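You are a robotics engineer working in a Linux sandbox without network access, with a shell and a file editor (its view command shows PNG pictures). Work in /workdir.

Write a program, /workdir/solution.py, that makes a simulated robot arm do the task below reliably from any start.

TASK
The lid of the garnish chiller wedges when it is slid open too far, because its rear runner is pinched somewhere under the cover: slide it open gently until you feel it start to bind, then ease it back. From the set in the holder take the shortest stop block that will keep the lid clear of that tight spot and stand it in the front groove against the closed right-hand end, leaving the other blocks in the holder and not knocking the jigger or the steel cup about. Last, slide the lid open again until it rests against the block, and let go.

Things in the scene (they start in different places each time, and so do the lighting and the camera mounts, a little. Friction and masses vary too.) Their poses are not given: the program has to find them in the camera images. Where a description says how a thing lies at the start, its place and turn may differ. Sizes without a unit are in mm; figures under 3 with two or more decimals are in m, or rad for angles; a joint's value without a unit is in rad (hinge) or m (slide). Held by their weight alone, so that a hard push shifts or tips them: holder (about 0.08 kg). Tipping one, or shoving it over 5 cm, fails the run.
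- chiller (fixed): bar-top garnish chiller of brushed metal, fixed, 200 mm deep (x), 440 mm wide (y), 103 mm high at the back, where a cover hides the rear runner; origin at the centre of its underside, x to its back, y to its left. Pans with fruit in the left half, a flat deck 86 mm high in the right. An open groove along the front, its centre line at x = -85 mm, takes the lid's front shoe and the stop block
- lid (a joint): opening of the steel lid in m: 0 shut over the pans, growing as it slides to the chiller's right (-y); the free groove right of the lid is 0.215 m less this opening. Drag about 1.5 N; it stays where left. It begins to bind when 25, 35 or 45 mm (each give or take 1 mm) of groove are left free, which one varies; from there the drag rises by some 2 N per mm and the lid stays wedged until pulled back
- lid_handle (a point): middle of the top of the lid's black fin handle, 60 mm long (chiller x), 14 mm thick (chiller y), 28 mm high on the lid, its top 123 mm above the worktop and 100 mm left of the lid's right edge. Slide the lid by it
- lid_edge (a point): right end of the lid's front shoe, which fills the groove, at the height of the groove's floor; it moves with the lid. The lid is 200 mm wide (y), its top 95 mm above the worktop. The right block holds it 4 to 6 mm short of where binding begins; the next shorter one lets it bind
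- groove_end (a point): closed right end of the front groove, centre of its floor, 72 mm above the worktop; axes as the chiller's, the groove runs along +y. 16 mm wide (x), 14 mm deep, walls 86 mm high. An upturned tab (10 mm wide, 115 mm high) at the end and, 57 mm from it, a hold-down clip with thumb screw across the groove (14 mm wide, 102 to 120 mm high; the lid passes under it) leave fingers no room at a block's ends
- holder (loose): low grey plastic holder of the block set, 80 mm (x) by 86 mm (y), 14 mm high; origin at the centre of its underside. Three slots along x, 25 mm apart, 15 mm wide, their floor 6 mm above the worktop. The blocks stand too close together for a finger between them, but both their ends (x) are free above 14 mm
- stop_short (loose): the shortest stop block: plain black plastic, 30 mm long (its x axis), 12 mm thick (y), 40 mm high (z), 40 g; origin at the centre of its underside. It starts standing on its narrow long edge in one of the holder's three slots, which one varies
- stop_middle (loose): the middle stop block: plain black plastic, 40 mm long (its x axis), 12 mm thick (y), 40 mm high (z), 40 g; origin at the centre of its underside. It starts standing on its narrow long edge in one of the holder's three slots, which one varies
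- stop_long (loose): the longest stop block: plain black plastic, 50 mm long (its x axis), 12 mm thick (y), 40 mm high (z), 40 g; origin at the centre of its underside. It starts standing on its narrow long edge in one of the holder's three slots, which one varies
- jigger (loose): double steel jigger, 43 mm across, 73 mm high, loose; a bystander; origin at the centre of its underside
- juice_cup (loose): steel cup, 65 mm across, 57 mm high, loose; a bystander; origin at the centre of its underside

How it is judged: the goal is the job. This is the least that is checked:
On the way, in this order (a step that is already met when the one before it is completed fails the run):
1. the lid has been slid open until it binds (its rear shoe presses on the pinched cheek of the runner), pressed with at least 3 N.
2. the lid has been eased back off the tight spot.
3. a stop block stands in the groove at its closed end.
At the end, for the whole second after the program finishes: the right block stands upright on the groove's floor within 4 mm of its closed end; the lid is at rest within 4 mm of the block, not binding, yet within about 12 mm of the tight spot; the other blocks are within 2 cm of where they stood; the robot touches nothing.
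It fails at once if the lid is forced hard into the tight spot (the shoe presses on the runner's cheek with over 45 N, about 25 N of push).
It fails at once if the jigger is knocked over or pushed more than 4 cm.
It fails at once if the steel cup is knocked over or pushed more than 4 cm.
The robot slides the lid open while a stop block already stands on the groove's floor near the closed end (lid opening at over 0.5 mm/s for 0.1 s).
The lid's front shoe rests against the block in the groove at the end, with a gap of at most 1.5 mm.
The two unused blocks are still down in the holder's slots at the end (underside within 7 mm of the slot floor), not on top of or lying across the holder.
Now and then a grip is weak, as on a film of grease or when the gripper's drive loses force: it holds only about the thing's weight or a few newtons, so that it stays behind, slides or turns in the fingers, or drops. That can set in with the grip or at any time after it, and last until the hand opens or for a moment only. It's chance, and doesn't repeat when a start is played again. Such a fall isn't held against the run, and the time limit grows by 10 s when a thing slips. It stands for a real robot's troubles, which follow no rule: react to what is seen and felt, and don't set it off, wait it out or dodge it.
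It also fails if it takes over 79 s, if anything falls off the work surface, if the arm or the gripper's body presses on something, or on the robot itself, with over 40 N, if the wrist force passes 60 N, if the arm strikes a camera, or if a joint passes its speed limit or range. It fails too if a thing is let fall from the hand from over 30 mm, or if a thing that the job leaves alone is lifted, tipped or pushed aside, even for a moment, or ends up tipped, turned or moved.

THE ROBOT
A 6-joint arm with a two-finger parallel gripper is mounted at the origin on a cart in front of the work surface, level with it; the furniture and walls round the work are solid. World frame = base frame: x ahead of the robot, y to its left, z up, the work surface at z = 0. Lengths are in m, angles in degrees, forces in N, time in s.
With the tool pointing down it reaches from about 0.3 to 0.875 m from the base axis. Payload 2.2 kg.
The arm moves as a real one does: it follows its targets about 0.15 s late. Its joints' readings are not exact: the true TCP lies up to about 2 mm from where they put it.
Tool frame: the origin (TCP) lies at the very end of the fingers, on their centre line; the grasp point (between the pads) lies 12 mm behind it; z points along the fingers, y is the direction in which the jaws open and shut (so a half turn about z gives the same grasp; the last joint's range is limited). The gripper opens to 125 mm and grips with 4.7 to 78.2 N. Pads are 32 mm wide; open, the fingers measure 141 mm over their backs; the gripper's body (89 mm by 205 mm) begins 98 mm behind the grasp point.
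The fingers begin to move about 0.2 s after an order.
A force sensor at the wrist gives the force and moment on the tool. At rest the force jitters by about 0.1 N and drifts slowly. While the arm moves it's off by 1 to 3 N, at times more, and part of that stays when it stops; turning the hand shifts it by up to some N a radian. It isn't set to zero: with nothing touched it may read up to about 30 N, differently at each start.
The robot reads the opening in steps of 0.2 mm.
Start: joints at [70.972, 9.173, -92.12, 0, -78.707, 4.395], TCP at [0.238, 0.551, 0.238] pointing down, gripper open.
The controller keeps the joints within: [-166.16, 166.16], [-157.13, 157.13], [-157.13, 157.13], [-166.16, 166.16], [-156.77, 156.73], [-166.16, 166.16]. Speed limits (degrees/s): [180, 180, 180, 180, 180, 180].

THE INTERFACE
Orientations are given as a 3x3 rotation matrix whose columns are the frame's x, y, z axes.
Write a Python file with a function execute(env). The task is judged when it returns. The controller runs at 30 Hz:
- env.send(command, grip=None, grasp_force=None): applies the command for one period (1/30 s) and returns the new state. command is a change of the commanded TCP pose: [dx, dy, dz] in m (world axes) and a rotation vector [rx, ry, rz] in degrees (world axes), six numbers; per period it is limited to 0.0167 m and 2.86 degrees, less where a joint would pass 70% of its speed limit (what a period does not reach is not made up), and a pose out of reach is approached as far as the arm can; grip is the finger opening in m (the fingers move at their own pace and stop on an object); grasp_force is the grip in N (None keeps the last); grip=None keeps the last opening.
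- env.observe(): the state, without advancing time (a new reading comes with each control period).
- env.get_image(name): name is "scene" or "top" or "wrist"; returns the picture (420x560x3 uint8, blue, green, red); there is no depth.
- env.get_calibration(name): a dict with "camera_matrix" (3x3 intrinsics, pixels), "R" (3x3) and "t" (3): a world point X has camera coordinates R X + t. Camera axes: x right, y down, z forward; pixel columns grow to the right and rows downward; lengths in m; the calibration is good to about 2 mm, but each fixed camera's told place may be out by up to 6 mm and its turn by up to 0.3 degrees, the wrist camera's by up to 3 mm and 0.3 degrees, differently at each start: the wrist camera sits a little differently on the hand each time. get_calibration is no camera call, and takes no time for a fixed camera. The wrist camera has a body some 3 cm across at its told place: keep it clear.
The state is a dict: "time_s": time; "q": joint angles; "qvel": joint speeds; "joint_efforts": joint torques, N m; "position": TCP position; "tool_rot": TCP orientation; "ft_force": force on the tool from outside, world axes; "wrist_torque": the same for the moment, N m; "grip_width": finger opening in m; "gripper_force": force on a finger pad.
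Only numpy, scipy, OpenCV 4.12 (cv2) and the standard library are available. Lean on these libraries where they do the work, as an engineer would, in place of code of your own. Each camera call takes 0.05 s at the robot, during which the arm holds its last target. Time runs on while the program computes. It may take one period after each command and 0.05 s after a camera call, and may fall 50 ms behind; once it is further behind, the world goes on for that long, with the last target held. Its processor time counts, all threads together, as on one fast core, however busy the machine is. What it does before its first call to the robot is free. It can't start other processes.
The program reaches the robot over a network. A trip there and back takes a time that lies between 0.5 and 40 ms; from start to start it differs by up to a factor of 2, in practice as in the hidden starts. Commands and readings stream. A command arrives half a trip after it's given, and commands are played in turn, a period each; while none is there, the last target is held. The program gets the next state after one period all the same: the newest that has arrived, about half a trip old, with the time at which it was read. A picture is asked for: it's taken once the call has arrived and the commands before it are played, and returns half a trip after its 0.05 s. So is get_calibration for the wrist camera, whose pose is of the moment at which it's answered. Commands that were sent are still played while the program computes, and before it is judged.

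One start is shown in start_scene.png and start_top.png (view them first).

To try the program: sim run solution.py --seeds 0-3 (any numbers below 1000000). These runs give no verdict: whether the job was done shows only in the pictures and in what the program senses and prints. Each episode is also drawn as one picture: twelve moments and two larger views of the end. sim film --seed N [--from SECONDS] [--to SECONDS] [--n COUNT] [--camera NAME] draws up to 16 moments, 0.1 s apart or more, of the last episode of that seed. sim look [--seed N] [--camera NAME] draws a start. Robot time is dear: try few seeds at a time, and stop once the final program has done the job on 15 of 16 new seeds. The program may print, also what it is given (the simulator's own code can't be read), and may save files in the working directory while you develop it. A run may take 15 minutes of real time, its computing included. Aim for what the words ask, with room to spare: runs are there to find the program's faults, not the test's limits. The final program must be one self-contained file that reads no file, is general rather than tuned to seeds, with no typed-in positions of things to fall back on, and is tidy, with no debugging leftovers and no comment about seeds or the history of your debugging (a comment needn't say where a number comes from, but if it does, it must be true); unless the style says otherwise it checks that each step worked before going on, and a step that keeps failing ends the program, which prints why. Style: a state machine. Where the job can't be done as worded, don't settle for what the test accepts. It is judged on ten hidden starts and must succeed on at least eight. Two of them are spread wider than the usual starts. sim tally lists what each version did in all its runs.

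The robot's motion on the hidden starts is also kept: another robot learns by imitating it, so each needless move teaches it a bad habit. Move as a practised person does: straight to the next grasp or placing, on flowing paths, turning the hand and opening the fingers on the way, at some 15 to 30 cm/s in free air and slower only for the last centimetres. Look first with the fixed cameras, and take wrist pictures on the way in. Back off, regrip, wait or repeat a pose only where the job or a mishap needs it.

View /workdir/start_scene.png

View /workdir/start_top.png

```bash
cd /workdir; ls -la; sim --help; sim run --help; sim look --help; sim film --help; nproc; python3 -V
```

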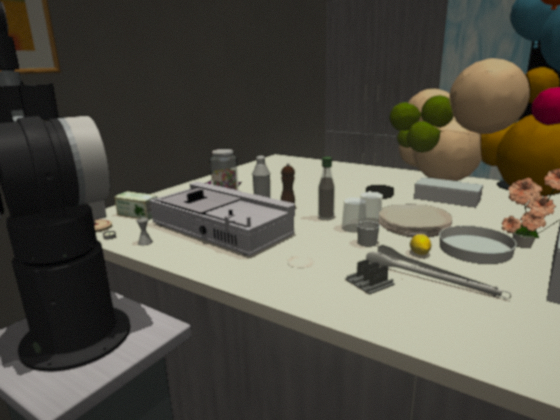

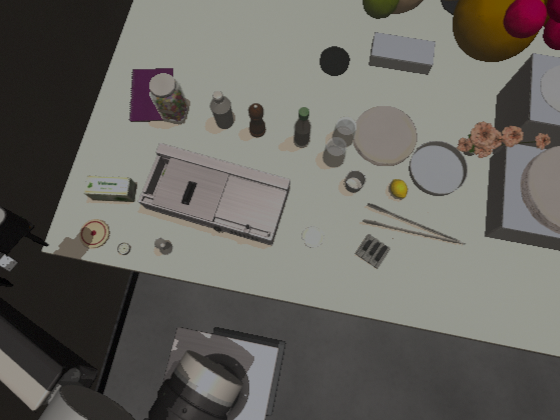

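```text
total 612
drwxr-xr-x  3 agent agent   4096 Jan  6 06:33 .
drwxr-xr-x 23 root  root    4096 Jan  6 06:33 ..
drwxr-xr-x  2 agent agent   4096 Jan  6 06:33 pics
-rw-r--r--  1 agent agent 332945 Jan  1  1970 start_scene.png
-rw-r--r--  1 agent agent 276706 Jan  1  1970 start_top.png
usage: sim [-h] {run,look,film,tally} ...

positional arguments:
  {run,look,film,tally}

options:
  -h, --help            show this help message and exit
usage: sim run [-h] [--seeds SEEDS] [--film] program

positional arguments:
  program

options:
  -h, --help     show this help message and exit
  --seeds SEEDS
  --film
usage: sim look [-h] [--seed SEED] [--camera CAMERA]

options:
  -h, --help       show this help message and exit
  --seed SEED
  --camera CAMERA
usage: sim film [-h] [--seed SEED] [--from START] [--to STOP] [--n N]
                [--camera CAMERA]

options:
  -h, --help       show this help message and exit
  --seed SEED
  --from START
  --to STOP
  --n N
  --camera CAMERA
4
Python 3.13.15
```

```bash
cd /workdir; ls pics; for s in 0 1 2 3 4 5; do sim look --seed $s --camera top; done; sim look --seed 0 --camera wrist; sim look --seed 0;  ls pics; sim tally
```

```text
picture: /workdir/pics/look_1.png
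picture: /workdir/pics/look_2.png
picture: /workdir/pics/look_3.png
picture: /workdir/pics/look_4.png
picture: /workdir/pics/look_5.png
picture: /workdir/pics/look_6.png
picture: /workdir/pics/look_7.png
picture: /workdir/pics/look_8.png
look_1.png
look_2.png
look_3.png
look_4.png
look_5.png
look_6.png
look_7.png
look_8.png
no runs yet
```

```bash
cd /workdir; python3 -c "
import cv2,numpy as np
im=[cv2.imread(f'pics/look_{i}.png') for i in range(1,9)]
print([i.shape for i in im])
cv2.imwrite('m.png',np.vstack([np.hstack(im[:3]),np.hstack(im[3:6])]))
"
```

View /workdir/m.png

View /workdir/pics/look_7.png

```text
[(420, 560, 3), (420, 560, 3), (420, 560, 3), (420, 560, 3), (420, 560, 3), (420, 560, 3), (420, 560, 3), (420, 560, 3)]
```

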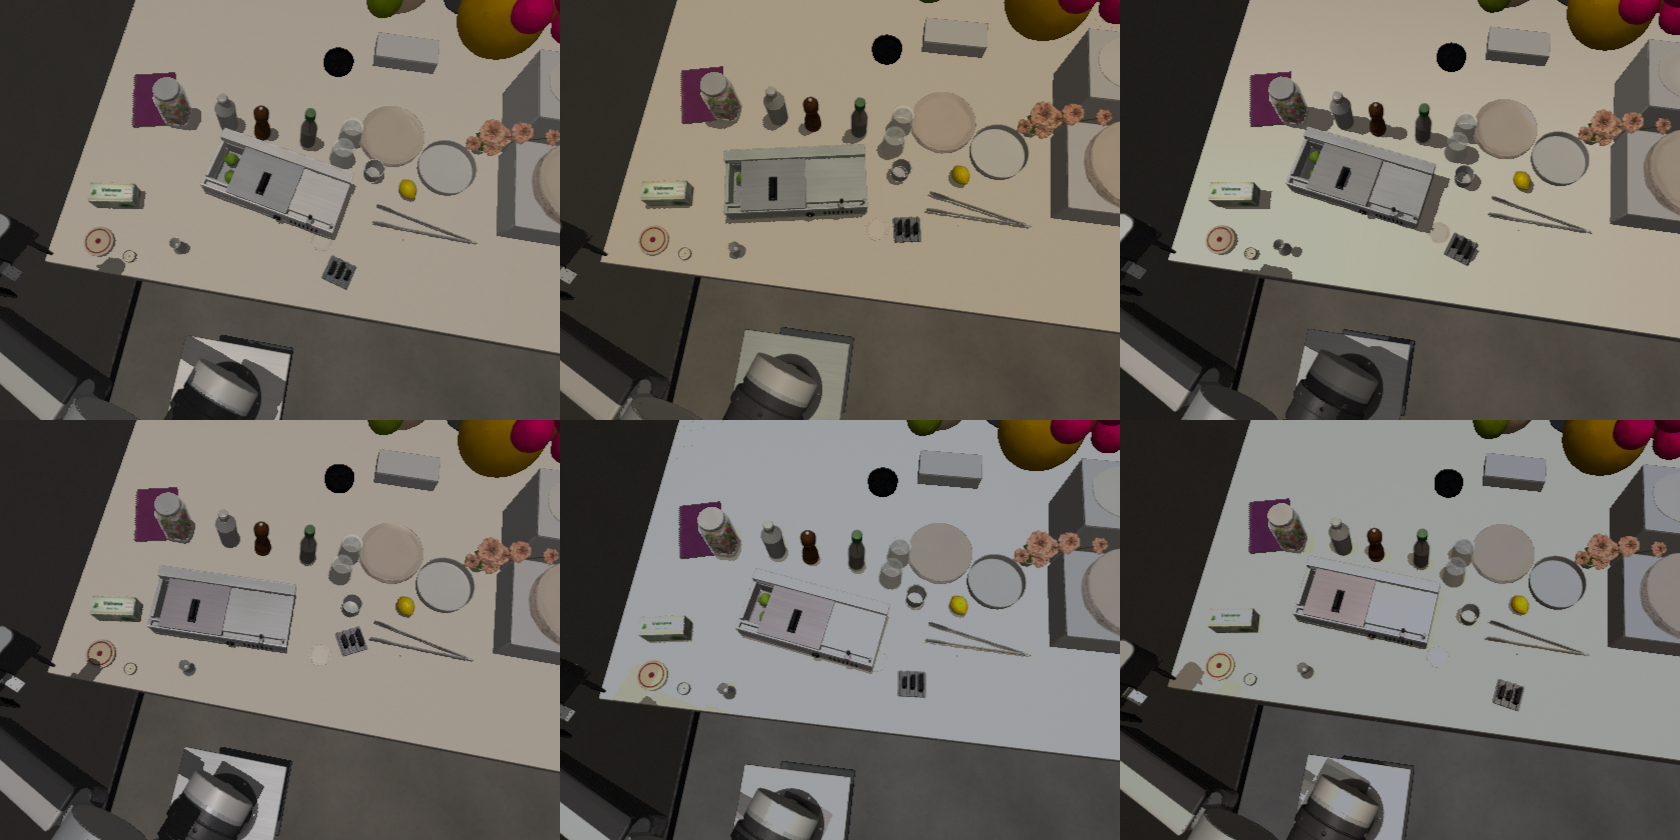

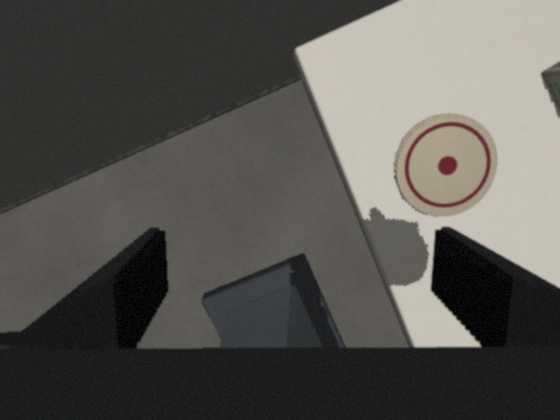

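```bash
cd /workdir; mkdir -p d; cat > probe0.py <<'E'
import numpy as np, cv2, pickle, time, os
def execute(env):
    s=env.observe()
    out={'s':s}
    for n in ('top','scene','wrist'):
        out[n]=(env.get_image(n),env.get_calibration(n))
    k=len([f for f in os.listdir('/workdir/d') if f.startswith('f_')])
    pickle.dump(out,open(f'/workdir/d/f_{k}_{time.time():.3f}.pkl','wb'))
    np.set_printoptions(precision=4,suppress=True)
    print(s)
    for n in ('top','scene','wrist'):
        c=out[n][1]; print(n,c, -np.array(c['R']).T@np.array(c['t']))
E
sim run probe0.py --seeds 0-1; ls d pics
```

```text
seed 0: ran (1.47 s)
  peaks (forces smoothed over 0.04 s; joint_speed as a share of its limit): {'wrist_N': 0.85, 'joint_speed': 0.0}
  printed:
    {'time_s': 0.0, 'q': array([ 70.9756,   9.5271, -92.6881,   0.1347, -78.6908,   4.3919]), 'qvel': array([ 0.0079,  0.3615, -0.7118,  0.0726, -0.2201, -0.0406]), 'joint_efforts': array([  0.0156, -39.7223,  29.9223,  -1.808 ,  -0.1295,   0.0076]), 'position': array([0.2358, 0.5456, 0.2294]), 'tool_rot': array([[ 0.3978,  0.9174, -0.0073],
           [ 0.9173, -0.3979, -0.0142],
           [-0.0159, -0.0011, -0.9999]]), 'ft_force': array([  3.7797,   7.3101, -12.2474]), 'wrist_torque': array([ 0.1809, -0.2256, -0.0779]), 'gripper_force': 0.0, 'grip_width': 0.12509499999999998}
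    top {'camera_matrix': array([[439.2608,   0.    , 286.9177],
           [  0.    , 439.2608, 205.6075],
           [  0.    ,   0.    ,   1.    ]]), 'R': array([[ 0.1688, -0.9857,  0.0015],
           [-0.9386, -0.1612, -0.3051],
           [ 0.3009,  0.0501, -0.9523]]), 't': array([-0.1732,  0.5584,  1.2674])} [ 0.1719 -0.1442  1.3776]
    scene {'camera_matrix': array([[423.1216,   0.    , 279.8496],
           [  0.    , 423.1216, 216.0326],
           [  0.    ,   0.    ,   1.    ]]), 'R': array([[ 0.5662, -0.8237, -0.0309],
           [-0.2879, -0.1625, -0.9438],
           [ 0.7723,  0.5433, -0.3292]]), 't': array([-0.3985,  0.2324,  0.8276])} [-0.3466 -0.74    0.4794]
    wrist {'camera_matrix': array([[452.1486,   0.    , 271.1156],
           [  0.    , 452.1486, 207.9391],
           [  0.    ,   0.    ,   1.    ]]), 'R': array([[ 0.9176, -0.3975, -0.0005],
           [-0.3876, -0.895 ,  0.2209],
           [-0.0883, -0.2026, -0.9753]]), 't': array([0.0128, 0.5514, 0.5698])} [0.2523 0.614  0.4339]
seed 1: ran (1.47 s)
  peaks (forces smoothed over 0.04 s; joint_speed as a share of its limit): {'wrist_N': 0.85, 'joint_speed': 0.0}
  printed:
    {'time_s': 0.0, 'q': array([ 70.9768,   9.5282, -92.6898,   0.1336, -78.6904,   4.395 ]), 'qvel': array([-0.0804,  0.4237, -0.6929,  0.1204,  0.0254,  0.0707]), 'joint_efforts': array([  0.0197, -39.747 ,  29.9316,  -1.8052,  -0.1087,   0.0176]), 'position': array([0.2358, 0.5456, 0.2294]), 'tool_rot': array([[ 0.3978,  0.9174, -0.0073],
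           [ 0.9173, -0.3979, -0.0142],
           [-0.016 , -0.0011, -0.9999]]), 'ft_force': array([ 1.1012, -6.9365, -3.1573]), 'wrist_torque': array([-0.0686,  0.0338, -0.0846]), 'gripper_force': 0.0, 'grip_width': 0.12509499999999998}
    top {'camera_matrix': array([[439.2608,   0.    , 286.9177],
           [  0.    , 439.2608, 205.6075],
           [  0.    ,   0.    ,   1.    ]]), 'R': array([[ 0.1324, -0.9912, -0.0092],
           [-0.9513, -0.1244, -0.2819],
           [ 0.2783,  0.046 , -0.9594]]), 't': array([-0.1637,  0.5311,  1.2767])} [ 0.1717 -0.1549  1.3731]
    scene {'camera_matrix': array([[423.1216,   0.    , 279.8496],
           [  0.    , 423.1216, 216.0326],
           [  0.    ,   0.    ,   1.    ]]), 'R': array([[ 0.5724, -0.8199, -0.004 ],
           [-0.2722, -0.1855, -0.9442],
           [ 0.7734,  0.5416, -0.3294]]), 't': array([-0.4006,  0.2314,  0.8052])} [-0.3305 -0.7217  0.4821]
    wrist {'camera_matrix': array([[452.1486,   0.    , 271.1156],
           [  0.    , 452.1486, 207.9391],
           [  0.    ,   0.    ,   1.    ]]), 'R': array([[ 0.9176, -0.3975, -0.0005],
           [-0.3876, -0.895 ,  0.221 ],
           [-0.0883, -0.2026, -0.9753]]), 't': array([0.0128, 0.5514, 0.5698])} [0.2523 0.614  0.4339]
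2 run
d:
f_0_1799217277.204.pkl
f_1_1799217277.383.pkl

pics:
look_1.png
look_2.png
look_3.png
look_4.png
look_5.png
look_6.png
look_7.png
look_8.png
```

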